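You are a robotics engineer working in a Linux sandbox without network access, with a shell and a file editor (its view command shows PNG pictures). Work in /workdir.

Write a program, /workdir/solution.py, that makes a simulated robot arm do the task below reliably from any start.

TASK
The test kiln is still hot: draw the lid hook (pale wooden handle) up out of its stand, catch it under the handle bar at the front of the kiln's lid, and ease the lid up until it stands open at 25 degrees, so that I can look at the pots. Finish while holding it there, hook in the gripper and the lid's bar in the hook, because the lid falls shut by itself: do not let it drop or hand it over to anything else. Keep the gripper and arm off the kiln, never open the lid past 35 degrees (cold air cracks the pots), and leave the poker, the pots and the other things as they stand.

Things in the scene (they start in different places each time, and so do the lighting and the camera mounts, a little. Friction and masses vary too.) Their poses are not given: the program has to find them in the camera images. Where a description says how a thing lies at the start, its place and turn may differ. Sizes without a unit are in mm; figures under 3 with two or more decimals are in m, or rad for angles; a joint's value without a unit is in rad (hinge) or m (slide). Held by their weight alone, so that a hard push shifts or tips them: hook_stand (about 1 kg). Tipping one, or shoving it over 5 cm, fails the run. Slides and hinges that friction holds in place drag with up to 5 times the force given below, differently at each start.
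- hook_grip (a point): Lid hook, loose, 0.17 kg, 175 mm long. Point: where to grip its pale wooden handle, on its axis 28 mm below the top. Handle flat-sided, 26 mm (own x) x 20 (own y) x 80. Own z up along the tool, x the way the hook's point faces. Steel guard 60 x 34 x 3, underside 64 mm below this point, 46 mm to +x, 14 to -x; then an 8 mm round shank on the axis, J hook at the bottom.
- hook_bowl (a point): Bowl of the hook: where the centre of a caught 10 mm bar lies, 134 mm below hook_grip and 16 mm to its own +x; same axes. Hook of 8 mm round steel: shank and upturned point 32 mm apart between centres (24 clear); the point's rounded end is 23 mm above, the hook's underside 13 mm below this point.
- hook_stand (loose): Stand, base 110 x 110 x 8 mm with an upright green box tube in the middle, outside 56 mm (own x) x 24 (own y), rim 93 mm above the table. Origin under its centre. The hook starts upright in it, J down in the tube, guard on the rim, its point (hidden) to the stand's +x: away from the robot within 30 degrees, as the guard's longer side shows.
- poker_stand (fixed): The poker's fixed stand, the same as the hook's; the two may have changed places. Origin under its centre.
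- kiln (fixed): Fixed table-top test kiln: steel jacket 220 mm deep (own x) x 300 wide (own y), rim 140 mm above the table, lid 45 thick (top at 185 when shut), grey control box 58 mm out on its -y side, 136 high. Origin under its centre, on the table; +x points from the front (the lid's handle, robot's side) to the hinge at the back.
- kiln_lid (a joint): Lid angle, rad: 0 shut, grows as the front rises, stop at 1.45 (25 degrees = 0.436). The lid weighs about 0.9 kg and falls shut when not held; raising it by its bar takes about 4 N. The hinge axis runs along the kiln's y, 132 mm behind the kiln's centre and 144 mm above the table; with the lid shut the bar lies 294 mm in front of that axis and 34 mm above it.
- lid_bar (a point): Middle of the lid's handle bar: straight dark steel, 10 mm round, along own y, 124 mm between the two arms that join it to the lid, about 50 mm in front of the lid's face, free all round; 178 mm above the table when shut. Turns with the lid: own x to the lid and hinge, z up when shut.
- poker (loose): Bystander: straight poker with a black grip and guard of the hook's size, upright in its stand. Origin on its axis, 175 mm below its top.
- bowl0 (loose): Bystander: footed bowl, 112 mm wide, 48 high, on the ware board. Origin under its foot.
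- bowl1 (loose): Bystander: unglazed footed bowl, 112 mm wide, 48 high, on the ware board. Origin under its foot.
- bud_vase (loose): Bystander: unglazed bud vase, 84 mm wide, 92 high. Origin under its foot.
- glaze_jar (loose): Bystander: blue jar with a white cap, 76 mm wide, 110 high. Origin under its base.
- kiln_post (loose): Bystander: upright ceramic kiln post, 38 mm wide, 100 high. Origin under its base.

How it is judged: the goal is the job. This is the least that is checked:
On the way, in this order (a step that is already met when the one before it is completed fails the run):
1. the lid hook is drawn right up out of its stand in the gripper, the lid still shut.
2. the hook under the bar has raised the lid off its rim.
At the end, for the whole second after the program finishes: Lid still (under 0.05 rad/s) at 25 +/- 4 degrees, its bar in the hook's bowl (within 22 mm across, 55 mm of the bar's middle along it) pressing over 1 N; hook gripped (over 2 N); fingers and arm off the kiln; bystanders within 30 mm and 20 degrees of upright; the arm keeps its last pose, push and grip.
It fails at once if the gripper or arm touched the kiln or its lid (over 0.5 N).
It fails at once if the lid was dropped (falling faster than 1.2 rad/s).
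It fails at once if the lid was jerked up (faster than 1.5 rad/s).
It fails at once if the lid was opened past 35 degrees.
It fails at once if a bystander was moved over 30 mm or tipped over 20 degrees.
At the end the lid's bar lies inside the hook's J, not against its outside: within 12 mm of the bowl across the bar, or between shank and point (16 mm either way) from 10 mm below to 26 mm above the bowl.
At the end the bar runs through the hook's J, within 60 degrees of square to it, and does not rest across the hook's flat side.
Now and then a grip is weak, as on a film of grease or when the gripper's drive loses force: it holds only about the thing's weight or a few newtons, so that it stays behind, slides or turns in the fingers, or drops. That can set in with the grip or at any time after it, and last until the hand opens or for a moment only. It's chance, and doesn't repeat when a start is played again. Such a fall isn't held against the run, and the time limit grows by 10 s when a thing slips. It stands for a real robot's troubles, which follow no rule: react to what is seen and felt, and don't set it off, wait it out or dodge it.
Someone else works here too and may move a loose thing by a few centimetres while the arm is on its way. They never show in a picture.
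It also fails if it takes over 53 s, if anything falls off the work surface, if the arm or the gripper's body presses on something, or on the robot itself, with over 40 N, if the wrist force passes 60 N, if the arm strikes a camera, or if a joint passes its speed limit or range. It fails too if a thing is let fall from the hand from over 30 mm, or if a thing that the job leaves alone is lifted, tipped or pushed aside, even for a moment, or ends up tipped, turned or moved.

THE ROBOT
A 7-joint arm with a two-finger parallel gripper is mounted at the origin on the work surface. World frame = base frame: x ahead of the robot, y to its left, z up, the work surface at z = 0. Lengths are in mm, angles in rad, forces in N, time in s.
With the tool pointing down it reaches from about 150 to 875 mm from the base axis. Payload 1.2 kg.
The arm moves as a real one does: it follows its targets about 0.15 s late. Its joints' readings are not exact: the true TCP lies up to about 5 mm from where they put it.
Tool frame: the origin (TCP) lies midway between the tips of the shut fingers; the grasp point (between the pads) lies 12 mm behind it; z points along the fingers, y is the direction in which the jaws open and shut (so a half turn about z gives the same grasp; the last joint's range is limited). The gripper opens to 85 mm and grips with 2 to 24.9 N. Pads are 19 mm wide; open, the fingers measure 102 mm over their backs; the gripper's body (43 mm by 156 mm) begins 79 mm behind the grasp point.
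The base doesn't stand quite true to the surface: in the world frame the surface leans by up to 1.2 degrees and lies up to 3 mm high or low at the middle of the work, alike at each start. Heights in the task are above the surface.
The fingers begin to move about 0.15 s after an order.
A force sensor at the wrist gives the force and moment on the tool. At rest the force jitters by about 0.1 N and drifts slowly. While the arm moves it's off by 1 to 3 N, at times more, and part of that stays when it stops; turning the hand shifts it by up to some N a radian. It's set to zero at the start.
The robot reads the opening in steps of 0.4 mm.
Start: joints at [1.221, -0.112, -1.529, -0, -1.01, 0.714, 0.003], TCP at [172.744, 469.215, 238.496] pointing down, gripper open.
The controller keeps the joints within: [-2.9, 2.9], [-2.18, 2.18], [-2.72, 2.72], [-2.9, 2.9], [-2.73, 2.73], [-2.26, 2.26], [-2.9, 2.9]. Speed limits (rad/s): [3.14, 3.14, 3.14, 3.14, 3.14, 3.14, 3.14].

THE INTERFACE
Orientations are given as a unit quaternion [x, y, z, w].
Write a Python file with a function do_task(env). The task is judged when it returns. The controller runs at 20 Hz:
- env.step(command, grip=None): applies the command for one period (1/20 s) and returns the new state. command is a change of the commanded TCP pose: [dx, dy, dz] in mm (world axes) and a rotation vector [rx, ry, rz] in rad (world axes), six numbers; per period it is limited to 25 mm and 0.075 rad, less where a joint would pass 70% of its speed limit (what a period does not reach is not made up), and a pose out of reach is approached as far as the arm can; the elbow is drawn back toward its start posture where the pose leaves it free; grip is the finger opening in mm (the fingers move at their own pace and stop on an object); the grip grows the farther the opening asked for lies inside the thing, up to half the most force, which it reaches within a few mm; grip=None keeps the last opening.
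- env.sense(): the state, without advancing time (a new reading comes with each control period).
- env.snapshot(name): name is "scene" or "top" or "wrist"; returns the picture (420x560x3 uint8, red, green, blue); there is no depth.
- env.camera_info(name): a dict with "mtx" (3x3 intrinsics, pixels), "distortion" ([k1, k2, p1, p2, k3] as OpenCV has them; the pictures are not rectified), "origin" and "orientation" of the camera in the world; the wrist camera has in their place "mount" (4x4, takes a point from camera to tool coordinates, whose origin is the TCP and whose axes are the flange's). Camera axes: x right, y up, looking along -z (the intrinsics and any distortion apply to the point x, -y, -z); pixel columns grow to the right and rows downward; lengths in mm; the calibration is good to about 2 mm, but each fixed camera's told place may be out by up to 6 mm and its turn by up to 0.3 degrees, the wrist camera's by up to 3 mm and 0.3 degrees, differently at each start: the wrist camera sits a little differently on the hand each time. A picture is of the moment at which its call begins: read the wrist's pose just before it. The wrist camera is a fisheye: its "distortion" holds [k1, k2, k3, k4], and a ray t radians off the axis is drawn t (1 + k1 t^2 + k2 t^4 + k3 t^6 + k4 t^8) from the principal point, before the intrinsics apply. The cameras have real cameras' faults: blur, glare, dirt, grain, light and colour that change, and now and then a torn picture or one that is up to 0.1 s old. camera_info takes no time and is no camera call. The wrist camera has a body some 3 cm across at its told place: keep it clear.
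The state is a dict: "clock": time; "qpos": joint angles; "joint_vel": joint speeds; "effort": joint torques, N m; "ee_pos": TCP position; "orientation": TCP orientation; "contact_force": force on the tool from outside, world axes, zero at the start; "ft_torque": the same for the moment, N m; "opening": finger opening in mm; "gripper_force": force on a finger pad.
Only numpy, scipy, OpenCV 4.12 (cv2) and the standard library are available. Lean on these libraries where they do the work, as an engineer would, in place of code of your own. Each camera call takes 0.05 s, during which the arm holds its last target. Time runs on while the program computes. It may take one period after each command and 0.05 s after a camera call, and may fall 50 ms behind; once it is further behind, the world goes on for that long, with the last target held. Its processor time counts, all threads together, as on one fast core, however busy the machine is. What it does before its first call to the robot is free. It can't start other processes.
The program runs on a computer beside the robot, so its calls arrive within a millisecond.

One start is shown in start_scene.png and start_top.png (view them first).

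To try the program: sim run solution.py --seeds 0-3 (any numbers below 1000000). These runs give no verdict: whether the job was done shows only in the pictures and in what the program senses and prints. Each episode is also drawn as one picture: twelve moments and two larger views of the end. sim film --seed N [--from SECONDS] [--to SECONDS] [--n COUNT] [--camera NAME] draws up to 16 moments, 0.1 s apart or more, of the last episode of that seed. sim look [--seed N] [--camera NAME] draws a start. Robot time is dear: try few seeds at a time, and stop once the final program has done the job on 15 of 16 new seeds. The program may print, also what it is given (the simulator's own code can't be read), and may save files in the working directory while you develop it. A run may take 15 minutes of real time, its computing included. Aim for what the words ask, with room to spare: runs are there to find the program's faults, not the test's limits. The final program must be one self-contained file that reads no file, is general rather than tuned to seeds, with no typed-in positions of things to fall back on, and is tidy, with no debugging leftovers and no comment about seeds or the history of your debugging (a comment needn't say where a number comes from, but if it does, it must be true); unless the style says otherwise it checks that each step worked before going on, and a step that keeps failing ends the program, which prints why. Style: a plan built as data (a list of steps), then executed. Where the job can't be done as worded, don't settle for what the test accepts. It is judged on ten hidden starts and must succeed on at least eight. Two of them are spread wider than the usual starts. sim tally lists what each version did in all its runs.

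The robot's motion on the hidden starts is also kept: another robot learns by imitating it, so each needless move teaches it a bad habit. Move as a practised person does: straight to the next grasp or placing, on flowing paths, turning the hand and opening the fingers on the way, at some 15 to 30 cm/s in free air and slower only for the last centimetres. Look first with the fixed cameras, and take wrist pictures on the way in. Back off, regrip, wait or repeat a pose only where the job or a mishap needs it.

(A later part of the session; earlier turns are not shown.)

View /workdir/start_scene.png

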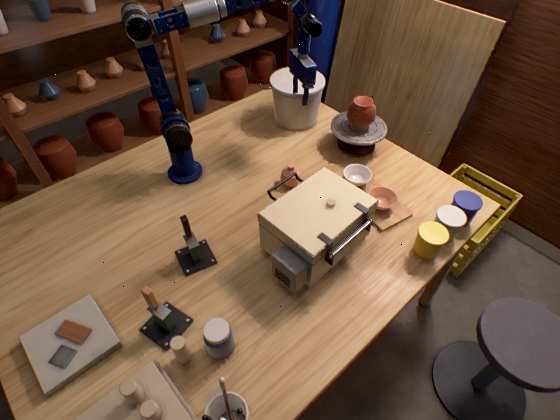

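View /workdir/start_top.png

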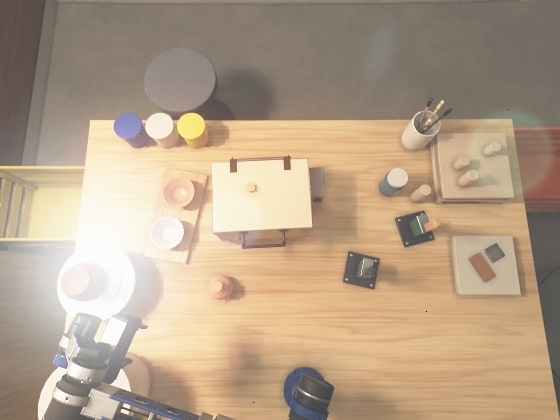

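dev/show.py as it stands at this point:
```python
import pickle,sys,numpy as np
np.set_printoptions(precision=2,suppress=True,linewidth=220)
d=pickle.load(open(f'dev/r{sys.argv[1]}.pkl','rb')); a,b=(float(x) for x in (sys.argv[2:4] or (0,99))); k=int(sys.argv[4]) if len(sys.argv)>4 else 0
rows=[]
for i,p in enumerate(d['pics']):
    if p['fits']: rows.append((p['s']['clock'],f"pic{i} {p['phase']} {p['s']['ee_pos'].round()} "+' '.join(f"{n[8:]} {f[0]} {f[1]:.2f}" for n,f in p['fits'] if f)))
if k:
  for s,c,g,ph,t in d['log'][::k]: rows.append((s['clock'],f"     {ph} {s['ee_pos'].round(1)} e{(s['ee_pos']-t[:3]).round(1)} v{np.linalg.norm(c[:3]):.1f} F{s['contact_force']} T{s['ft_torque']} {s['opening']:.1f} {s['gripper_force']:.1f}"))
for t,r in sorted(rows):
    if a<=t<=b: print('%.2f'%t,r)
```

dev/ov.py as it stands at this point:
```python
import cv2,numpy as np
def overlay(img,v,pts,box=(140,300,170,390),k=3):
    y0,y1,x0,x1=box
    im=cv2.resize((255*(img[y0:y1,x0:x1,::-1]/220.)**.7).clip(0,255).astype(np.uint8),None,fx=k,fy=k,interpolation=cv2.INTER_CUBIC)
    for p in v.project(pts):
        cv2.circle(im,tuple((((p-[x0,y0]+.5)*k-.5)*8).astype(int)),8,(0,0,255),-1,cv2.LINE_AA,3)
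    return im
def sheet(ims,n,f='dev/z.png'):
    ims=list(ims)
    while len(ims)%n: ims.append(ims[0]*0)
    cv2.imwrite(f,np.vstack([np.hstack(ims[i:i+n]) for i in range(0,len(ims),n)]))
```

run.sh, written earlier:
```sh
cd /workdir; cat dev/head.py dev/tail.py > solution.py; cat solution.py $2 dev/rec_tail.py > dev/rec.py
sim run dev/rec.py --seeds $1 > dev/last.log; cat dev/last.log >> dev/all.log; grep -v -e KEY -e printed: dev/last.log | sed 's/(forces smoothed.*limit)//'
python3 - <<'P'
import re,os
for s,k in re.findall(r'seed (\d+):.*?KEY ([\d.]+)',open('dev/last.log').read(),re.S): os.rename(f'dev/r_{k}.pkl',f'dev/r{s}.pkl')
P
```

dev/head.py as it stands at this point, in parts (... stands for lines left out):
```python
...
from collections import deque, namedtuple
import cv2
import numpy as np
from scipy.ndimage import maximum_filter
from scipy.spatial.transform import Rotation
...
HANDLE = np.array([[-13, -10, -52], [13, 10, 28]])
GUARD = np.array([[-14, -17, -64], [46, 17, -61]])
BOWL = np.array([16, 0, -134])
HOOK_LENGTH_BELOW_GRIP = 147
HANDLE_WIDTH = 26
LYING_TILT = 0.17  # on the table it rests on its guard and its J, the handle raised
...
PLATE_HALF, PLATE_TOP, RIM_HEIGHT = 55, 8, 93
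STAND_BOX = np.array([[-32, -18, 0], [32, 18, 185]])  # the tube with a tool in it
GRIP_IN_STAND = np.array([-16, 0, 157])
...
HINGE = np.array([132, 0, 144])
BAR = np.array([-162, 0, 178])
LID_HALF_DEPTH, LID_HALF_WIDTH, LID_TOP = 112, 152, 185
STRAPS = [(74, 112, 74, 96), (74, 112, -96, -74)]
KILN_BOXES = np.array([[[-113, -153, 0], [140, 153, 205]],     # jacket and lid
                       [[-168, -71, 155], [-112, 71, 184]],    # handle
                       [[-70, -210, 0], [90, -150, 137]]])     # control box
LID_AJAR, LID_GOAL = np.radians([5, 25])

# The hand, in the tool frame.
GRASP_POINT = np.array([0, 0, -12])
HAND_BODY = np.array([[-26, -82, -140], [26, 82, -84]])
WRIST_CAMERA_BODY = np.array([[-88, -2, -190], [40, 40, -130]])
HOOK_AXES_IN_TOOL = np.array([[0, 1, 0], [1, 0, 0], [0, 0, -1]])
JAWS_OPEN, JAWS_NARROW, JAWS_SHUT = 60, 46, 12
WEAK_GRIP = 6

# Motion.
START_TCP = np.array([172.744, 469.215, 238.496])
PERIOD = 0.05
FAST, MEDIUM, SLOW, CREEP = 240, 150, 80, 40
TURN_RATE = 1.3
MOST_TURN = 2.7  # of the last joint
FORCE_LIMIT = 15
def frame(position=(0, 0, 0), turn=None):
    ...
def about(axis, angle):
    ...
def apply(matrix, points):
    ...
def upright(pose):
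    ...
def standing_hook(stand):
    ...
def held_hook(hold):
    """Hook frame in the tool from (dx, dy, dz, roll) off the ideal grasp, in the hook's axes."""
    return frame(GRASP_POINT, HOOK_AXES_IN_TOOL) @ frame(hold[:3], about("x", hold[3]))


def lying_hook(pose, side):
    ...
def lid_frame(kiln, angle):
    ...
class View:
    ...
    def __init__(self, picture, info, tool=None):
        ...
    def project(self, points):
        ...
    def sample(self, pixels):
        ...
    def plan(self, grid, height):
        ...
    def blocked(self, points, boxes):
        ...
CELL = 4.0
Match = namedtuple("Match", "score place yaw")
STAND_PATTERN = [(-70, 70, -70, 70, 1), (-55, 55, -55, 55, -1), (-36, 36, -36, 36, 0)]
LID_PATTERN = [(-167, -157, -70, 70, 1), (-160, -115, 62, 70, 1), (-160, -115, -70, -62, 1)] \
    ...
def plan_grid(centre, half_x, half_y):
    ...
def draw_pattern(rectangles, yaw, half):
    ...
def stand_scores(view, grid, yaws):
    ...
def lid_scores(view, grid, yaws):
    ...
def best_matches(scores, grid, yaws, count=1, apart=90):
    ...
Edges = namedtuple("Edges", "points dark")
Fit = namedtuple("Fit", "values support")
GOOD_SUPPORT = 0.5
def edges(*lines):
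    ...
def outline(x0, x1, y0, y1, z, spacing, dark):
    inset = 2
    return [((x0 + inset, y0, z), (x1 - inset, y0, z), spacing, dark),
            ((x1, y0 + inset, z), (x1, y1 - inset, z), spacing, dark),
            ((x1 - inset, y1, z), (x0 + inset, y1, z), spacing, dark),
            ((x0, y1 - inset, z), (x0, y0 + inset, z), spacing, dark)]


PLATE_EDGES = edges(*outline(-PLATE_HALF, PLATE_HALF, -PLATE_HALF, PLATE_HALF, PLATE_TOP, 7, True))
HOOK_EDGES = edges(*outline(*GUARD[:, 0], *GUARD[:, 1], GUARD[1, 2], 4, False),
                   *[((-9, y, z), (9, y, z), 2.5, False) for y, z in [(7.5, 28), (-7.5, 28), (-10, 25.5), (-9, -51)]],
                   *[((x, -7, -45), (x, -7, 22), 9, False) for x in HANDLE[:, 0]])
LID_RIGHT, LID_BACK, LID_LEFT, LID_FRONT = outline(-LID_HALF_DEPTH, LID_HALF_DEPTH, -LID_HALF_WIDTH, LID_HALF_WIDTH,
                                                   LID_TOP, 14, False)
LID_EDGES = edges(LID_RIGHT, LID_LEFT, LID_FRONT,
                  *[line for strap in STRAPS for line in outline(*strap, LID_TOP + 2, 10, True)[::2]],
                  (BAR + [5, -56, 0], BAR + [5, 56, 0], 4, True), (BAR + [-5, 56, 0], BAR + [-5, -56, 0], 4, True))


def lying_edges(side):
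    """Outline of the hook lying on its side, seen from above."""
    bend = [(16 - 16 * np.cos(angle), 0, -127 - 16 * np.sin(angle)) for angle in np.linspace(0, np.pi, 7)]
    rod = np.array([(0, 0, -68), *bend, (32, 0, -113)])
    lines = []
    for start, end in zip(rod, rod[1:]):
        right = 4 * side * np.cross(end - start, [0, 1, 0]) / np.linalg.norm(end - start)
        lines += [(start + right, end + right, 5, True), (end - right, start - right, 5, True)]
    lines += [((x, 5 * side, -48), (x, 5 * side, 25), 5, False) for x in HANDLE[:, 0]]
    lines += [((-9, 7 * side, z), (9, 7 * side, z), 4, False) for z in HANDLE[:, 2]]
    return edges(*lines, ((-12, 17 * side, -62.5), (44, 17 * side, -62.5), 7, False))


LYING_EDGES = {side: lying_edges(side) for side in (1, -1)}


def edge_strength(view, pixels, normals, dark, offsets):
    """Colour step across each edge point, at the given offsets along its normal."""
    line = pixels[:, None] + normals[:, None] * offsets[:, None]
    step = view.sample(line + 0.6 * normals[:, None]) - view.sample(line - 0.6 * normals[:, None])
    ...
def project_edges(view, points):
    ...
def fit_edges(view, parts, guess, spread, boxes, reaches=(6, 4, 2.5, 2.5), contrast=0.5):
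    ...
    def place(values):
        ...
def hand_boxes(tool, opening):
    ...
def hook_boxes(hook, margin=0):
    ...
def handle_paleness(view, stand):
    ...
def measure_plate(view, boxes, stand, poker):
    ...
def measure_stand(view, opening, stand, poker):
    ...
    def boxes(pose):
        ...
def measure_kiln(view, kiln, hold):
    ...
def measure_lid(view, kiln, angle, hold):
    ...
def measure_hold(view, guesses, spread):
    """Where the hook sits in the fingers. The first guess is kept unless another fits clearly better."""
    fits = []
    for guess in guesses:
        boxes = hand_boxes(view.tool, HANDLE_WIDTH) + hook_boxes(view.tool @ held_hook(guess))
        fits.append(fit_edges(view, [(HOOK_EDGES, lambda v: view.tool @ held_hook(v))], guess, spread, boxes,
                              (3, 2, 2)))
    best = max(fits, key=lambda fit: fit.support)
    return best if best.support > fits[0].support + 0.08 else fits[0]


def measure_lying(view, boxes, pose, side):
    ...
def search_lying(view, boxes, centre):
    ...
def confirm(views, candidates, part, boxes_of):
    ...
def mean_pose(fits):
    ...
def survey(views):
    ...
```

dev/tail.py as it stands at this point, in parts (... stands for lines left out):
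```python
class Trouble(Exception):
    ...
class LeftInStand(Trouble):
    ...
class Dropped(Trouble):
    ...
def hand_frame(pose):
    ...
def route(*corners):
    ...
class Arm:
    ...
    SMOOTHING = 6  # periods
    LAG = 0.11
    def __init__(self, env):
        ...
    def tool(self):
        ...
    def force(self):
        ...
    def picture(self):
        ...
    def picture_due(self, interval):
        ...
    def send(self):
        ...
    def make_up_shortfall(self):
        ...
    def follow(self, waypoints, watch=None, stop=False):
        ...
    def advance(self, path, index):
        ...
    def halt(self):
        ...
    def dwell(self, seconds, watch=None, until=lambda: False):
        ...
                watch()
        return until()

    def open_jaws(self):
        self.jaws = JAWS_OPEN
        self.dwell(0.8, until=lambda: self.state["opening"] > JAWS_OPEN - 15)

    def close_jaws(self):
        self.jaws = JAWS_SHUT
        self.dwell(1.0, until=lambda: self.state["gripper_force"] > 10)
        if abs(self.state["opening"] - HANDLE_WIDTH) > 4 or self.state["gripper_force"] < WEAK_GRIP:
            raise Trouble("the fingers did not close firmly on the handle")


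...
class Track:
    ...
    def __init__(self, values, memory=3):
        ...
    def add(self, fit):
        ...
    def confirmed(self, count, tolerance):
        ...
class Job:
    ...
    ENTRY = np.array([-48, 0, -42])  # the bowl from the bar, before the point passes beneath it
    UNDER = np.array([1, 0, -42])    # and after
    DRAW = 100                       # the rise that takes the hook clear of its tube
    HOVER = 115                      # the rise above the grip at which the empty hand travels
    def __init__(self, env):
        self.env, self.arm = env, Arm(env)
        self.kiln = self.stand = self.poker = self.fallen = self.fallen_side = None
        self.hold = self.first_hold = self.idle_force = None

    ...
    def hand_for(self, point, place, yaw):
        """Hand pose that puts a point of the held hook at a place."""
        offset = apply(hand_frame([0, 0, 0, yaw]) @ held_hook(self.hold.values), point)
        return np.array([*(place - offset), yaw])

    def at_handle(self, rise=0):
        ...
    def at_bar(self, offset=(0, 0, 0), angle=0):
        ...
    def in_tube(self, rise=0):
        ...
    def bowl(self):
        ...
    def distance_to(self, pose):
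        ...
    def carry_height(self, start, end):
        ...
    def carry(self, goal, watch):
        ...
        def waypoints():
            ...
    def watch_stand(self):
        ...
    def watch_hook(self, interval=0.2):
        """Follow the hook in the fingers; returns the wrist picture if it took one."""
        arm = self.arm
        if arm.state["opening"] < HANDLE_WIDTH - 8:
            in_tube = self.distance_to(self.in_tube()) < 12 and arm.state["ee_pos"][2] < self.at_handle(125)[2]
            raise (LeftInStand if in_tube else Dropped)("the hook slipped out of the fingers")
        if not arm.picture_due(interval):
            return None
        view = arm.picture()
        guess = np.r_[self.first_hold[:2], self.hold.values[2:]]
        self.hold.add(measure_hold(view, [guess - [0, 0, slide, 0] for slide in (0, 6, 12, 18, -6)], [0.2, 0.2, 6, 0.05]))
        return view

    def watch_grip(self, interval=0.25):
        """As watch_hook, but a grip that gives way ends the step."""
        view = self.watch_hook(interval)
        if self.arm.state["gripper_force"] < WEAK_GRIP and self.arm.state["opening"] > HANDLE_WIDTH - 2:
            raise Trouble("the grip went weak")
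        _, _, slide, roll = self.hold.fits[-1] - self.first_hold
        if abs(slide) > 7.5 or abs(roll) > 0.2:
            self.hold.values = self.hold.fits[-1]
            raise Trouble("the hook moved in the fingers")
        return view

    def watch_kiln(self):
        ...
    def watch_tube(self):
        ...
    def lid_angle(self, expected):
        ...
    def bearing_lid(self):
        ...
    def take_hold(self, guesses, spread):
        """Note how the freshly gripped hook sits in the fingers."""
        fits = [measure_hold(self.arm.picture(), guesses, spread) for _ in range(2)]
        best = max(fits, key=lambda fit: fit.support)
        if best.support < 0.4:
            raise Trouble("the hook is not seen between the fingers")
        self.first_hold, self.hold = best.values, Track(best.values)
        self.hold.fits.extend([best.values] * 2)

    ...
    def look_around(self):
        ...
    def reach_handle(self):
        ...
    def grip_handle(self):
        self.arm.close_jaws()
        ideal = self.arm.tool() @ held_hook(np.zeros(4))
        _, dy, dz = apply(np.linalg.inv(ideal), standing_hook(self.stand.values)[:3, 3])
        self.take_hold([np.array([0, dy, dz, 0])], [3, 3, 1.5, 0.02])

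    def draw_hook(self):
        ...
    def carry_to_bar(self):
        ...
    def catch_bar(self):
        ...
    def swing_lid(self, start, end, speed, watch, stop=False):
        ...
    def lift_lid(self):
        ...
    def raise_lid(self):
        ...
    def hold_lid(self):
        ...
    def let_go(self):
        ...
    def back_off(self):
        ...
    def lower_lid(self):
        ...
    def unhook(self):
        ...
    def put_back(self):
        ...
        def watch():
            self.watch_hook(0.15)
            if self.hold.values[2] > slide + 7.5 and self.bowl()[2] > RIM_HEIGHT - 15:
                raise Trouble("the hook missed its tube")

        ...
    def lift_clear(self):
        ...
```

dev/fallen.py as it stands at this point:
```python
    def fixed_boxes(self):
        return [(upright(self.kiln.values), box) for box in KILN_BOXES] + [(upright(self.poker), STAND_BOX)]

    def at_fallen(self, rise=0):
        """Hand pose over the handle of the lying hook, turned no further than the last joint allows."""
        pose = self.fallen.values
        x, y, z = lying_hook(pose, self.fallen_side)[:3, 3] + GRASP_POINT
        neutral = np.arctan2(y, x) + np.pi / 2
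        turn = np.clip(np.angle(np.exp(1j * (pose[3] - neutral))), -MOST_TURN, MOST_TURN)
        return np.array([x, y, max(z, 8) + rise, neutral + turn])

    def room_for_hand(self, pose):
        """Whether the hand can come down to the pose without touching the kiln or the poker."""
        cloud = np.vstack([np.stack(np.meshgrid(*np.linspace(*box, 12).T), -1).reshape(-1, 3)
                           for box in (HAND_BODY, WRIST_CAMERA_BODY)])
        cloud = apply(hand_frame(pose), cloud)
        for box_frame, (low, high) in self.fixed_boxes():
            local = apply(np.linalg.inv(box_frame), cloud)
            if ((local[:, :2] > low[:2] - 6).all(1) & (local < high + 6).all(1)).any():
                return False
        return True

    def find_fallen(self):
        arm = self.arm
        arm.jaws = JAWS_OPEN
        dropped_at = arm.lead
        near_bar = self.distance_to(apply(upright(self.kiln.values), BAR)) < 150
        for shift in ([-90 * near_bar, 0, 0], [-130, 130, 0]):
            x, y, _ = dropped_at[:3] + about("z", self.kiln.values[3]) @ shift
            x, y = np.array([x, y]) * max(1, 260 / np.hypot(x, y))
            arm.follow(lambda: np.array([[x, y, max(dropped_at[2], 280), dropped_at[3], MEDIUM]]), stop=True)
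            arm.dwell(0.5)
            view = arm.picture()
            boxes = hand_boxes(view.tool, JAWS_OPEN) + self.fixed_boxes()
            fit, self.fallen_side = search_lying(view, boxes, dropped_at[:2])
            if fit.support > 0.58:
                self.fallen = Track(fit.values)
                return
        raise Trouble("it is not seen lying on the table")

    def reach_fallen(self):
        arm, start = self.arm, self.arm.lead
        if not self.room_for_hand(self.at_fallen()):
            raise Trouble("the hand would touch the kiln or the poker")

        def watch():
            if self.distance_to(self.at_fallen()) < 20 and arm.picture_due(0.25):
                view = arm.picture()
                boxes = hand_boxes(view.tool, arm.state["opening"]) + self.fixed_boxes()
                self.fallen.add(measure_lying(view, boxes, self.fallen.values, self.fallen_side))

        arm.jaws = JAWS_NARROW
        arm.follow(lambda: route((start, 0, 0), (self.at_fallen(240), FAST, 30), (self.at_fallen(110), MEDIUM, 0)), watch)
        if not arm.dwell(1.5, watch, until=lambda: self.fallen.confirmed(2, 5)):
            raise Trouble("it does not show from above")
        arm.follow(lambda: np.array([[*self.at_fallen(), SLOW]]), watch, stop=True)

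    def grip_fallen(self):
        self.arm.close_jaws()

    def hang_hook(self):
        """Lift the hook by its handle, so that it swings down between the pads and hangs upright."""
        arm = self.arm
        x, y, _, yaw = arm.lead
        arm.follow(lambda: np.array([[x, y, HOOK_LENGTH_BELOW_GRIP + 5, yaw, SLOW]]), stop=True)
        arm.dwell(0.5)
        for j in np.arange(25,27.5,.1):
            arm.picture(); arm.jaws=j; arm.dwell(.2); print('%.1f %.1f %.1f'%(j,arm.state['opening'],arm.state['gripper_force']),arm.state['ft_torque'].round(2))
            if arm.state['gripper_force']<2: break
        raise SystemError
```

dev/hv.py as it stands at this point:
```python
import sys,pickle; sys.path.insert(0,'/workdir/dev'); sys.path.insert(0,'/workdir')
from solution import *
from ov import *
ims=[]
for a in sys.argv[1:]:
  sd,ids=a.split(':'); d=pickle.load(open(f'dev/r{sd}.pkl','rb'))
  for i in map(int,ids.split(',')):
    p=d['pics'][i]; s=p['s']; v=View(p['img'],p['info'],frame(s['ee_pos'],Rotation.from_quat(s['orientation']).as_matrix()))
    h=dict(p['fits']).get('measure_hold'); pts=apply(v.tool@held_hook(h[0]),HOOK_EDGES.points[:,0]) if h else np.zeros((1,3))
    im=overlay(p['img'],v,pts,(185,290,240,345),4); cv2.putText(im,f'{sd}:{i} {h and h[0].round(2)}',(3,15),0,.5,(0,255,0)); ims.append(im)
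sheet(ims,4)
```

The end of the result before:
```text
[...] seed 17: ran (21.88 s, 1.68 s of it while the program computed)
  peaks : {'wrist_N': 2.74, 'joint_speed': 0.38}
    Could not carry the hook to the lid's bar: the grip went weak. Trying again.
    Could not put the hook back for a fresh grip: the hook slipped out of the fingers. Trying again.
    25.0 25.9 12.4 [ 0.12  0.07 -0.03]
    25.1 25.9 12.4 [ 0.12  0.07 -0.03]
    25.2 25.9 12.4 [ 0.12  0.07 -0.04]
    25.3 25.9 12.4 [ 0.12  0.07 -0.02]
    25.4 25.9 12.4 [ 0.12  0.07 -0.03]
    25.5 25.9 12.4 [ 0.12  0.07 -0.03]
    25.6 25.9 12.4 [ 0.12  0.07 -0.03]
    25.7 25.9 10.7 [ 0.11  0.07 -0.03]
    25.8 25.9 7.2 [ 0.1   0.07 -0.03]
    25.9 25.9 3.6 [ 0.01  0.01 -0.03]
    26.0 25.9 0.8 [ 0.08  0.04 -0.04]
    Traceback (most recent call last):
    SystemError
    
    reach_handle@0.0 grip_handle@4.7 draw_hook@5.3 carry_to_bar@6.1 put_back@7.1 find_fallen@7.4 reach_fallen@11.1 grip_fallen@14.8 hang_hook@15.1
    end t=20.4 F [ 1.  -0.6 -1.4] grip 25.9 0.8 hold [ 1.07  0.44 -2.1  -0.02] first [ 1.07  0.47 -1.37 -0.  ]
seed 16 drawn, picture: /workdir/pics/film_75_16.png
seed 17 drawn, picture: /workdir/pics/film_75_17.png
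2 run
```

```bash
cd /workdir; python3 dev/show.py 17 7 16.9 5 | cut -c1-170;  python3 dev/show.py 16 9 31 | cut -c1-170; python3 - <<'E'
import pickle,cv2,numpy as np,sys
sys.path.insert(0,'dev'); from ov import sheet
P=[p for p in pickle.load(open(f'dev/r17.pkl','rb'))['pics'] if p['n']=='wrist']
Q=[p for p in pickle.load(open(f'dev/r16.pkl','rb'))['pics'] if p['n']=='wrist' and p['s']['clock']>9.5]
ims=[]
for p in [P[-16],P[-13],P[-12],P[-4],P[-2],P[-1]]+Q[::len(Q)//9][:9]:
    im=cv2.resize(p['img'][90:300,140:420,::-1],None,fx=2,fy=2,interpolation=cv2.INTER_CUBIC); cv2.putText(im,'%.1f'%p['s']['clock'],(5,20),0,.7,(0,255,0),2); ims.append(im)
sheet(ims,3)
E
```

View /workdir/dev/z.png

```text
7.17      put_back [419.5  50.1 281.1] e[  1.  -16.2   4.5] v4.0 F[-0.03 -1.07  0.73] T[ 0.06  0.01 -0.04] 30.6 0.0
7.27 pic27 put_back [419.  62. 281.] hold [ 1.05  0.49  3.1  -0.  ] 0.30
7.47      find_fallen [420.6  46.4 281.6] e[ 6.7 15.8  4.4] v2.5 F[ 0.93 -0.13 -1.02] T[ 0.03 -0.02 -0.03] 12.6 0.0
7.72      find_fallen [403.7  31.3 280.4] e[19.7 -1.5  2.2] v7.5 F[-0.3  -1.07 -0.73] T[ 0.07  0.   -0.04] 32.8 0.0
7.97      find_fallen [368.   32.8 281.2] e[21.4 -2.8  1.8] v7.5 F[ 0.66 -0.26 -0.34] T[ 0.04  0.01 -0.03] 59.0 0.0
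8.22      find_fallen [335.3  35.8 282.2] e[ 7.4 -1.2  2.2] v1.3 F[ 0.19 -1.1   0.11] T[ 0.04  0.04 -0.04] 60.1 0.0
8.47      find_fallen [328.4  36.7 281.2] e[ 0.5 -0.3  1.2] v0.0 F[ 0.16 -0.73 -0.2 ] T[ 0.03  0.01 -0.03] 60.1 0.0
8.72      find_fallen [329.1  36.5 280.8] e[ 1.2 -0.4  0.8] v0.0 F[ 0.45 -0.46 -0.15] T[ 0.03  0.02 -0.03] 60.1 0.0
8.82 pic28 find_fallen [329.  36. 281.] lying [437.62 198.31   0.     2.72   0.17] 0.00 lying [173.62 210.31   0.     3.77   0.17] 0.00 lying [189.62 214.31   0.     3.56
9.59      find_fallen [327.9  36.3 280.9] e[  2.8 -12.9   0.9] v5.4 F[ 0.46 -1.3   0.63] T[ 0.05  0.   -0.04] 60.1 0.0
9.84      find_fallen [321.8  63.7 280.7] e[  4.8 -20.8   0.7] v7.5 F[ 1.65 -2.3   0.99] T[ 0.02 -0.   -0.05] 60.1 0.0
10.09      find_fallen [312.4  99.9 280.5] e[  3.8 -21.1   0.5] v7.5 F[ 0.44 -0.44 -0.63] T[ 0.04  0.02 -0.04] 60.1 0.0
10.34      find_fallen [303.1 135.8 278.1] e[  2.6 -20.7  -1.9] v6.4 F[-0.28 -1.45  1.49] T[ 0.04  0.01 -0.04] 60.1 0.0
10.59      find_fallen [296.2 165.  278.4] e[-1.3 -4.5 -1.6] v0.2 F[ 0.34 -0.02  0.6 ] T[ 0.12  0.04 -0.04] 60.1 0.0
10.84      find_fallen [296.9 169.5 280.1] e[-0.6  0.   0.1] v0.0 F[ 0.65 -0.96  0.13] T[ 0.05  0.01 -0.04] 60.1 0.0
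11.09      find_fallen [297.4 169.7 280.6] e[-0.1  0.2  0.6] v0.0 F[ 0.82 -0.91 -0.04] T[ 0.04  0.01 -0.04] 60.1 0.0
11.14 pic29 find_fallen [297. 170. 281.] lying [405.62 330.31   0.     2.72   0.17] 0.00 lying [161.62 346.31   0.     3.46   0.17] 0.00 lying [432.33 164.06  -0.04   3.4
11.98      reach_fallen [300.7 171.4 279.2] e[-11.9  -5.1   4.7] v5.8 F[ 1.05 -1.98  0.73] T[ 0.04  0.02 -0.05] 57.2 0.0
12.23      reach_fallen [325.4 183.4 270.1] e[-19.6  -8.4  10.3] v8.7 F[ 0.3  -0.8  -0.44] T[ 0.03  0.02 -0.03] 46.1 0.0
12.43 pic30 reach_fallen [352. 196. 253.] lying [391.94 148.49  -0.04   0.45   0.16] 0.80
12.53      reach_fallen [361.6 200.2 243. ] e[-4.2 -1.3 26. ] v10.9 F[ 0.59 -0.44  0.56] T[ 0.07 -0.03 -0.04] 46.1 0.0
12.68 pic31 reach_fallen [367. 201. 220.] lying [391.64 148.17  -0.16   0.45   0.17] 0.76
12.83      reach_fallen [366.9 200.6 197.6] e[ 0.8 -0.9 25.7] v12.5 F[1.84 0.03 0.86] T[ 0.02  0.03 -0.04] 46.1 0.0
12.93 pic32 reach_fallen [368. 201. 181.] lying [391.71 148.15  -0.25   0.45   0.16] 0.75
13.13      reach_fallen [367.4 201.4 152.4] e[ 1.3  0.1 22.9] v6.1 F[ 1.63 -0.83  1.58] T[ 0.04  0.01 -0.04] 46.1 0.0
13.18 pic33 reach_fallen [368. 202. 144.] lying [391.41 148.17  -0.33   0.45   0.17] 0.76
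13.43      reach_fallen [366.7 201.5 116. ] e[ 0.6  0.4 13.2] v4.0 F[ 0.14 -0.87  0.1 ] T[ 0.03  0.01 -0.03] 46.1 0.0
13.43 pic34 reach_fallen [367. 202. 116.] lying [391.89 148.31  -0.46   0.45   0.17] 0.77
13.68 pic35 reach_fallen [367. 202.  96.] lying [391.47 148.53  -0.54   0.45   0.15] 0.75
13.78      reach_fallen [366.1 201.4  87.5] e[-0.   0.3 12.6] v6.5 F[ 0.3  -0.52 -0.28] T[ 0.03  0.03 -0.04] 46.1 0.0
13.93 pic36 reach_fallen [367. 202.  76.] lying [391.66 148.63  -0.59   0.45   0.15] 0.79
14.08      reach_fallen [366.1 201.4  64.1] e[ 0.1  0.2 13.3] v5.5 F[ 0.76 -1.21  0.34] T[ 0.03  0.03 -0.04] 46.1 0.0
14.18 pic37 reach_fallen [367. 202.  55.] lying [391.62 148.17  -0.94   0.45   0.16] 0.78
14.38      reach_fallen [366.6 202.   40. ] e[ 0.7  0.4 13.1] v4.0 F[ 0.85 -0.59  0.52] T[ 0.04 -0.01 -0.03] 46.1 0.0
14.43 pic38 reach_fallen [367. 202.  35.] lying [391.28 149.02  -0.53   0.45   0.14] 0.72
14.68      reach_fallen [365.9 202.1  18.6] e[0.2 0.2 4.9] v0.5 F[ 0.27 -0.74  0.35] T[ 0.03  0.02 -0.03] 46.1 0.0
14.68 pic39 reach_fallen [366. 202.  19.] lying [391.32 148.89  -0.51   0.45   0.14] 0.69
14.98      grip_fallen [365.9 202.5  14.2] e[0.6 0.1 1.1] v0.2 F[ 0.63 -0.85  0.  ] T[ 0.02  0.02 -0.03] 43.2 0.0
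15.23      hang_hook [365.7 202.7  13.9] e[ 0.4  0.4 -1.2] v1.3 F[ 0.78 -0.59  0.29] T[ 0.04  0.01 -0.03] 25.9 12.4
15.48      hang_hook [360.1 199.7  17.5] e[ -5.1  -2.7 -13.6] v4.2 F[ 0.98 -0.81 -1.87] T[ 0.11  0.13 -0.04] 25.9 12.4
15.73      hang_hook [365.5 202.8  40.1] e[  0.2   0.4 -11. ] v4.0 F[ 1.19 -0.32 -1.1 ] T[ 0.12  0.08 -0.04] 25.9 12.4
15.98      hang_hook [366.  203.1  61.2] e[ 0.7  0.8 -9.9] v4.0 F[ 1.4  -0.15 -2.36] T[ 0.13  0.07 -0.04] 25.9 12.4
16.23      hang_hook [366.  203.2  81.3] e[ 0.7  0.8 -9.8] v4.0 F[ 0.63 -0.78 -2.17] T[ 0.12  0.08 -0.04] 25.9 12.4
16.48      hang_hook [366.  203.2 101.3] e[ 0.7  0.8 -9.8] v4.0 F[ 1.73 -1.37 -2.2 ] T[ 0.13  0.08 -0.04] 25.9 12.4
16.73      hang_hook [366.  203.1 121.3] e[ 0.7  0.7 -9.8] v4.0 F[ 0.7  -0.97 -1.48] T[ 0.13  0.08 -0.04] 25.9 12.4
9.22 pic28 put_back [430. -83. 360.] hold [  0.87  -0.37 -22.56  -0.05] 0.16
10.17 pic29 find_fallen [ 457. -138.  359.] lying [320.52 -71.63  -0.02   4.55   0.17] 0.90 lying [583.68  62.29   0.     2.72   0.17] 0.00 lying [316.9  -86.12  -0.02   
12.03 pic30 reach_fallen [277. -70. 257.] lying [324.46 -73.41  -0.05   4.54   0.17] 0.50
12.28 pic31 reach_fallen [265. -65. 220.] lying [322.98 -72.87  -0.11   4.54   0.17] 0.41
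12.53 pic32 reach_fallen [264. -64. 183.] lying [324.92 -73.11  -0.2    4.54   0.18] 0.48
12.78 pic33 reach_fallen [266. -64. 147.] lying [321.75 -72.85  -0.08   4.54   0.16] 0.39
13.03 pic34 reach_fallen [267. -64. 129.] lying [324.76 -72.93  -0.22   4.54   0.18] 0.42
13.28 pic35 reach_fallen [267. -64. 127.] lying [324.76 -73.07  -0.24   4.54   0.18] 0.43
13.53 pic36 reach_fallen [267. -64. 126.] lying [324.65 -72.75  -0.21   4.54   0.18] 0.43
13.78 pic37 reach_fallen [267. -64. 126.] lying [324.9  -73.18  -0.23   4.54   0.18] 0.46
14.03 pic38 reach_fallen [267. -64. 126.] lying [323.3  -73.11  -0.09   4.53   0.17] 0.35
14.28 pic39 reach_fallen [266. -64. 126.] lying [324.71 -73.11  -0.23   4.54   0.18] 0.38
16.63 pic40 find_fallen [267. -64. 281.] lying [ 602.68 -395.27    0.      1.47    0.17] 0.00 lying [ 586.99 -392.11    0.18    1.44    0.16] 0.26 lying [ 438.68 -127.27 
17.27 pic41 reach_fallen [267. -64. 281.] lying [323.8  -73.54  -0.13   4.54   0.16] 0.53
17.52 pic42 reach_fallen [268. -64. 271.] lying [325.65 -73.9   -0.19   4.53   0.16] 0.53
17.77 pic43 reach_fallen [267. -64. 224.] lying [322.35 -72.74  -0.16   4.54   0.15] 0.49
18.02 pic44 reach_fallen [267. -64. 182.] lying [324.14 -73.22  -0.23   4.54   0.16] 0.46
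18.27 pic45 reach_fallen [268. -64. 144.] lying [322.51 -72.69  -0.14   4.54   0.15] 0.39
18.52 pic46 reach_fallen [268. -64. 115.] lying [321.99 -72.17  -0.13   4.54   0.15] 0.32
18.77 pic47 reach_fallen [267. -64.  94.] lying [325.45 -73.38  -0.31   4.53   0.17] 0.35
19.02 pic48 reach_fallen [267. -64.  74.] lying [325.76 -72.74  -0.33   4.54   0.17] 0.34
19.27 pic49 reach_fallen [267. -64.  54.] lying [324.83 -71.39  -0.17   4.56   0.16] 0.25
19.52 pic50 reach_fallen [267. -64.  34.] lying [326.69 -71.86  -0.1    4.56   0.16] 0.28
19.77 pic51 reach_fallen [267. -64.  17.] lying [324.73 -73.72  -0.16   4.53   0.16] 0.00
24.07 pic52 find_fallen [267. -64. 280.] lying [ 587.24 -391.78    0.17    1.44    0.16] 0.27 lying [ 602.65 -395.31    0.      1.47    0.17] 0.00 lying [ 438.65 -127.31 
26.57 pic53 find_fallen [239.  58. 278.] lying [324.87 -71.06   0.05   4.54   0.16] 0.80 lying [ 607.01 -396.95    0.16    1.34    0.17] 0.44 lying [434.65  44.69   0.   
28.02 pic54 reach_fallen [265. -42. 257.] lying [323.3  -72.45   0.04   4.54   0.15] 0.68
28.27 pic55 reach_fallen [269. -71. 228.] lying [323.89 -72.61  -0.01   4.53   0.16] 0.63
28.52 pic56 reach_fallen [269. -75. 190.] lying [322.7  -71.84   0.12   4.53   0.14] 0.53
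28.77 pic57 reach_fallen [268. -75. 153.] lying [322.33 -71.18   0.18   4.52   0.13] 0.48
29.02 pic58 reach_fallen [267. -75. 122.] lying [321.26 -71.23   0.06   4.53   0.15] 0.37
29.27 pic59 reach_fallen [266. -74. 101.] lying [321.47 -71.87  -0.02   4.52   0.15] 0.31
29.52 pic60 reach_fallen [266. -73.  81.] lying [324.19 -70.1    0.06   4.55   0.15] 0.30
29.77 pic61 reach_fallen [266. -72.  60.] lying [321.86 -69.16   0.1    4.55   0.15] 0.22
30.02 pic62 reach_fallen [266. -71.  40.] lying [322.68 -69.09   0.07   4.56   0.15] 0.27
30.27 pic63 reach_fallen [265. -71.  21.] lying [323.3  -72.45   0.04   4.53   0.15] 0.00
```

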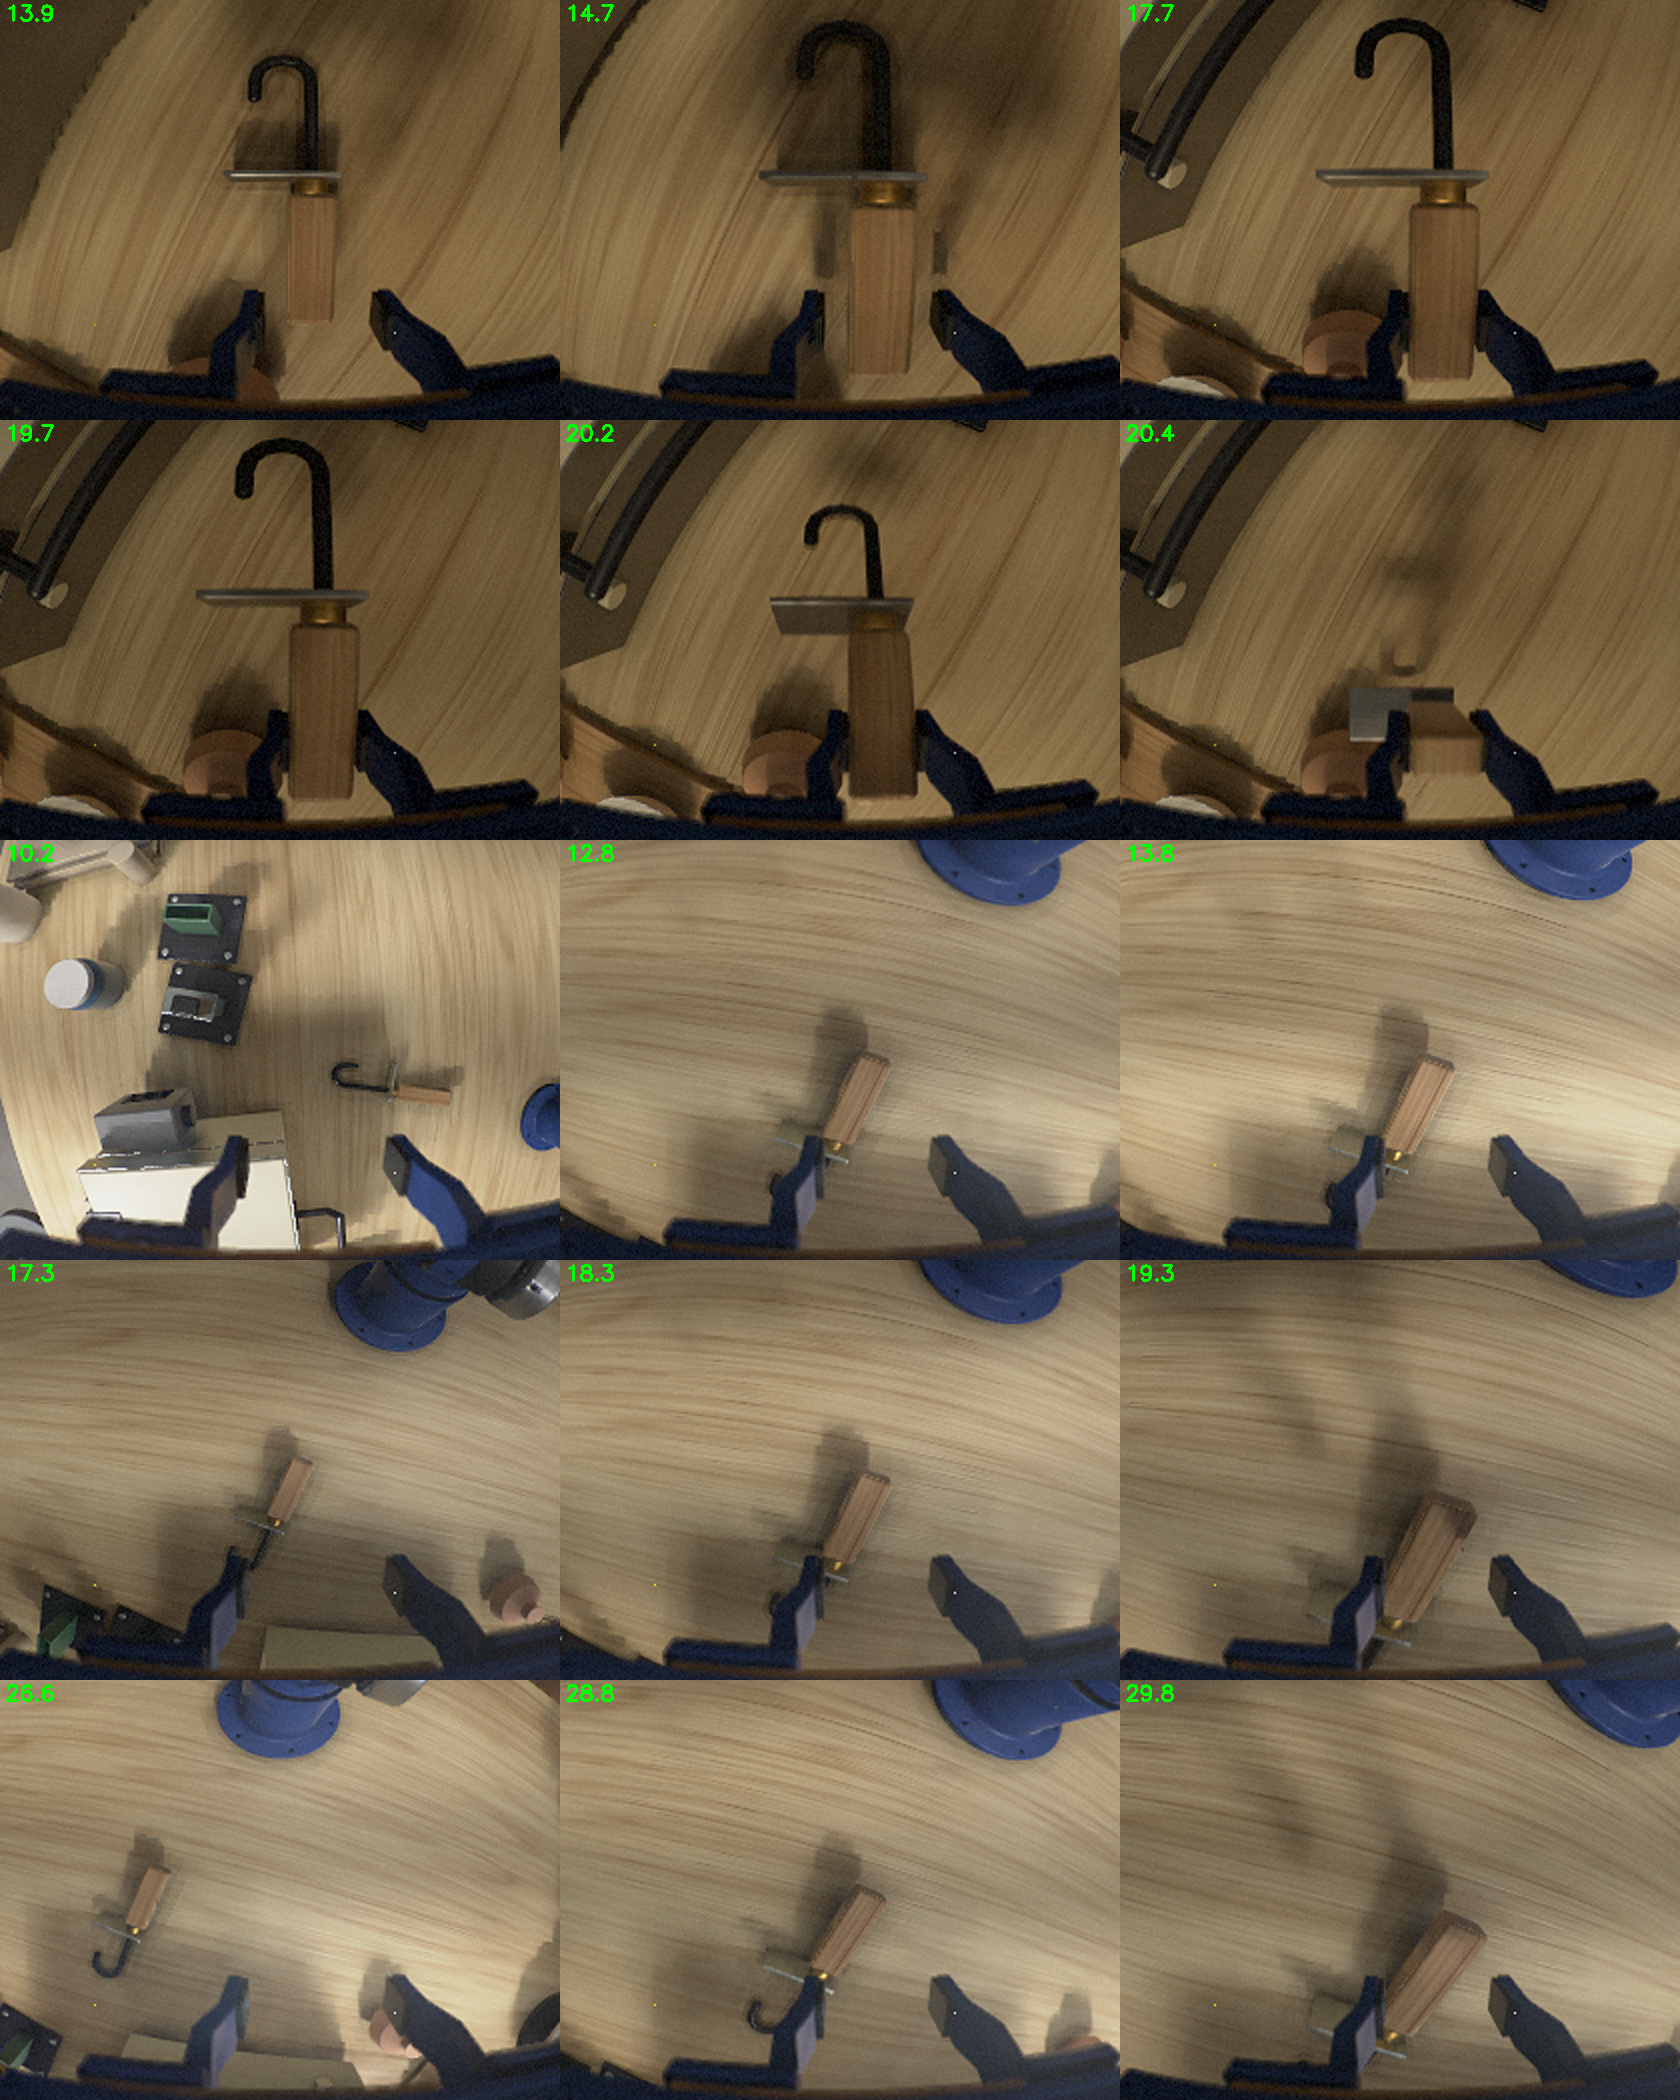

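```bash
cd /workdir; python3 - <<'E'
s=open('dev/head.py').read()
s=s.replace('''    """Hook frame in the tool from (dx, dy, dz, roll) off the ideal grasp, in the hook's axes."""
    return frame(GRASP_POINT, HOOK_AXES_IN_TOOL) @ frame(hold[:3], about("x", hold[3]))
''','''    """Hook frame in the tool from (dx, dy, dz, roll, turn) off the ideal grasp.

    turn is 0, or pi for a hook gripped the other way round.
    """
    return frame(GRASP_POINT, HOOK_AXES_IN_TOOL) @ frame(hold[:3], about("x", hold[3]) @ about("z", hold[4]))
''')
a=s.index('HOOK_EDGES = '); b=s.index('LID_RIGHT, ')
s=s[:a]+s[b:]
s=s.replace('''def lying_edges(side):''','''def hook_edges(near):
    """Guard and handle of the upright hook; near is the sign of its y that faces the camera."""
    across = [(-7.5, 28), (7.5, 28), (10, 25.5), (9, -51)]  # (y, z): top face, its chamfer, lower end
    return edges(*outline(*GUARD[:, 0], *GUARD[:, 1], GUARD[1, 2], 4, False),
                 *[((-9, y * near, z), (9, y * near, z), 2.5, False) for y, z in across],
                 *[((x, 7 * near, -45), (x, 7 * near, 22), 9, False) for x in HANDLE[:, 0]])


def lying_edges(side):''')
s=s.replace("LYING_EDGES = {","HOOK_EDGES, TURNED_HOOK_EDGES = hook_edges(-1), hook_edges(1)\nLYING_EDGES = {")
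s=s.replace('''        fits.append(fit_edges(view, [(HOOK_EDGES, lambda v: view.tool @ held_hook(v))], guess, spread, boxes,
                              (3, 2, 2)))''','''        part = HOOK_EDGES if np.cos(guess[4]) > 0 else TURNED_HOOK_EDGES
        fits.append(fit_edges(view, [(part, lambda v: view.tool @ held_hook(v))], guess, [*spread, 1e-4], boxes,
                              (3, 2, 2)))''')
open('dev/head.py','w').write(s)
s=open('dev/tail.py').read()
s=s.replace('''        """Hand pose that puts a point of the held hook at a place."""
''','''        """Hand pose that puts a point of the held hook at a place, the hook facing along yaw."""
        yaw += self.hold.values[4]
''')
s=s.replace("guess - [0, 0, slide, 0] for","guess - [0, 0, slide, 0, 0] for").replace("held_hook(np.zeros(4))","held_hook(np.zeros(5))").replace("[0, dy, dz, 0]","[0, dy, dz, 0, 0]")
s=s.replace('''        _, _, slide, roll = self.hold.fits[-1] - self.first_hold
        if abs(slide) > 7.5 or abs(roll) > 0.2:
            self.hold.values = self.hold.fits[-1]
''','''        latest = self.hold.fits[-1]
        if abs(latest[2] - self.first_hold[2]) > MOST_SLIDE or abs(latest[3]) > abs(self.first_hold[3]) + 0.2:
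            self.hold.values = latest
''').replace("slide + 7.5","slide + MOST_SLIDE")
s=s.replace('''    def close_jaws(self):''','''    def ease_jaws(self, force):
        """Slacken the grip on the handle until it is down to about that force."""
        self.jaws = max(self.jaws, HANDLE_WIDTH - 0.25)
        for _ in range(25):
            if self.dwell(0.2, until=lambda: self.state["gripper_force"] < force):
                break
            self.jaws += np.clip((self.state["gripper_force"] - force) / 60, 0.01, 0.1)

    def close_jaws(self):''')
s=s.replace('''        best = max(fits, key=lambda fit: fit.support)
        if best.support < 0.4:''','''        best = max(fits, key=lambda fit: fit.support)
        if best.support < 0.45:''')
s=s.replace("self.fallen = self.fallen_side = None","self.fallen = self.fallen_side = self.fallen_turn = None")
open('dev/tail.py','w').write(s)
s=open('dev/head.py').read()
s=s.replace("WEAK_GRIP = 6\n","WEAK_GRIP = 6\nMOST_SLIDE = 7.5  # of the handle in the fingers, before it is gripped afresh\n")
open('dev/head.py','w').write(s)
s=open('dev/fallen.py').read()
a=s.index('    def at_fallen'); b=s.index('    def room_for_hand')
s=s[:a]+'''    def at_fallen(self, rise=0):
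        pose = self.fallen.values
        x, y, z = lying_hook(pose, self.fallen_side)[:3, 3] + GRASP_POINT
        neutral = np.arctan2(y, x) + np.pi / 2  # the yaw at which the last joint is centred
        return np.array([x, y, max(z, 8) + rise, neutral + np.angle(np.exp(1j * (pose[3] + self.fallen_turn - neutral)))])

'''+s[b:]
s=s.replace('''        """Whether the hand can come down to the pose without touching the kiln or the poker."""
''','''        """Whether the last joint allows the pose and the hand stays clear of the kiln and the poker."""
        if abs(np.arctan2(pose[1], pose[0]) + np.pi / 2 - pose[3]) > MOST_TURN:
            return False
''')
s=s.replace('''        near_bar = self.distance_to(apply(upright(self.kiln.values), BAR)) < 150
        for shift in ([-90 * near_bar, 0, 0], [-130, 130, 0]):''','''        for shift in ([0, 0, 0], [-100, 100, 0], [-100, -40, 0]):''').replace("max(dropped_at[2], 280), dropped_at[3], MEDIUM","max(dropped_at[2], 260), dropped_at[3], FAST").replace("arm.dwell(0.5)\n            view","arm.dwell(0.6)\n            view")
s=s.replace('''        if not self.room_for_hand(self.at_fallen()):
            raise Trouble("the hand would touch the kiln or the poker")
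''','''        for self.fallen_turn in (0, np.pi)[::-self.fallen_side]:  # first the grasp that shows the J to the camera
            if self.room_for_hand(self.at_fallen()):
                break
        else:
            raise Trouble("the hand would touch the kiln or the poker")
''').replace("< 20 and arm.picture_due(0.25)","< 80 and arm.picture_due(0.2)")
a=s.index('    def hang_hook')
s=s[:a]+'''    def hang_hook(self):
        """Lift the handle in a light grip, so that the hook turns between the pads until it hangs."""
        arm = self.arm
        x, y, _, yaw = arm.lead
        arm.ease_jaws(3)
        arm.follow(lambda: np.array([[x, y, HOOK_LENGTH_BELOW_GRIP - 6, yaw, SLOW]]), stop=True)
        arm.ease_jaws(1.8)
        arm.dwell(0.3)
        if arm.state["opening"] < HANDLE_WIDTH - 4:
            raise Dropped("it slipped out of the fingers")
        arm.close_jaws()
        self.take_hold([np.array([0, dy, dz, roll, self.fallen_turn]) for roll in np.arange(-0.45, 0.5, 0.1)
                        for dy in (-3, 3) for dz in (-7, 0)], [3, 3, 4, 0.05])
'''
open('dev/fallen.py','w').write(s)
E
sed -i "s/apply(v.tool@held_hook(h\[0\]),HOOK_EDGES.points/apply(v.tool@held_hook(h[0]),(HOOK_EDGES if h[0][4]<1 else TURNED_HOOK_EDGES).points/" dev/hv.py
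bash dev/run.sh 16-19 dev/inj.py | grep -v -e File -e '^      '
```

```text
seed 16: ran (27.14 s, 1.24 s of it while the program computed)
  peaks : {'wrist_N': 6.66, 'joint_speed': 0.4}
    Could not carry the hook to the lid's bar: the grip went weak. Trying again.
    Could not put the hook back for a fresh grip: the hook slipped out of the fingers. Trying again.
    The lid is held open at 24.5 degrees, as the wrist camera sees it.
    reach_handle@0.0 grip_handle@5.7 draw_hook@6.3 carry_to_bar@7.1 put_back@8.9 find_fallen@9.3 reach_fallen@10.3 grip_fallen@14.7 hang_hook@15.1 carry_to_bar@19.4 catch_bar@21.5 lift_lid@22.6 raise_lid@23.5 hold_lid@25.2
    end t=25.6 F [-0.9 -0.8 -5. ] grip 25.9 12.5 hold [ 0.15  4.43 -7.19 -0.04  3.14] first [ 0.09  4.4  -4.48 -0.13  3.14]
seed 17: ran (19.35 s, 1.2 s of it while the program computed)
  peaks : {'wrist_N': 2.73, 'joint_speed': 0.37}
    Could not carry the hook to the lid's bar: the grip went weak. Trying again.
    Could not put the hook back for a fresh grip: the hook slipped out of the fingers. Trying again.
    Could not stand the hook up in the fingers: the fingers did not close firmly on the handle. Giving up.
    reach_handle@0.0 grip_handle@4.6 draw_hook@5.2 carry_to_bar@6.1 put_back@7.1 find_fallen@7.4 reach_fallen@8.3 grip_fallen@12.2 hang_hook@12.6
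    end t=17.8 F [ 0.6 -0.7 -0.1] grip 11.9 0.0 hold [ 1.01  0.18 -1.95 -0.03 -0.  ] first [ 1.    0.21 -0.97 -0.   -0.  ]
seed 18: ran (22.82 s, 1.12 s of it while the program computed)
  peaks : {'wrist_N': 2.64, 'joint_speed': 0.34}
    Could not catch the hook under the bar: the grip went weak. Trying again.
    Could not put the hook back for a fresh grip: the hook slipped out of the fingers. Trying again.
    Could not stand the hook up in the fingers: the fingers did not close firmly on the handle. Giving up.
    reach_handle@0.0 grip_handle@5.0 draw_hook@5.6 carry_to_bar@6.4 catch_bar@9.2 put_back@9.6 find_fallen@10.0 reach_fallen@10.9 grip_fallen@15.0 hang_hook@15.4
    end t=21.4 F [ 1.1  0.1 -0.2] grip 11.9 0.0 hold [-0.28 -0.05 -2.78 -0.02  0.  ] first [-0.22 -0.04 -1.49  0.01 -0.  ]
seed 19: ran (20.37 s, 1.12 s of it while the program computed)
  peaks : {'wrist_N': 29.58, 'joint_speed': 0.44}
    Could not lift the lid off its rim: the grip went weak. Trying again.
    Could not take the hook from under the bar: the hook slipped out of the fingers. Trying again.
    Could not grip the fallen hook: the fingers did not close firmly on the handle. Trying again.
    Could not back off: the hand met something. Giving up.
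    reach_handle@0.0 grip_handle@5.0 draw_hook@5.7 carry_to_bar@6.5 catch_bar@9.4 lift_lid@10.5 lower_lid@10.9 unhook@11.1 find_fallen@11.3 reach_fallen@12.2 grip_fallen@17.3 back_off@18.2
    end t=18.9 F [ 2.8  1.7 -0.3] grip 59.8 0.0 hold [ 2.03 -0.2  -1.82 -0.01  0.  ] first [ 2.11 -0.21 -1.17 -0.   -0.  ]
seed 16 drawn, picture: /workdir/pics/film_79_16.png
seed 17 drawn, picture: /workdir/pics/film_79_17.png
seed 18 drawn, picture: /workdir/pics/film_79_18.png
seed 19 drawn, picture: /workdir/pics/film_79_19.png
4 run
```

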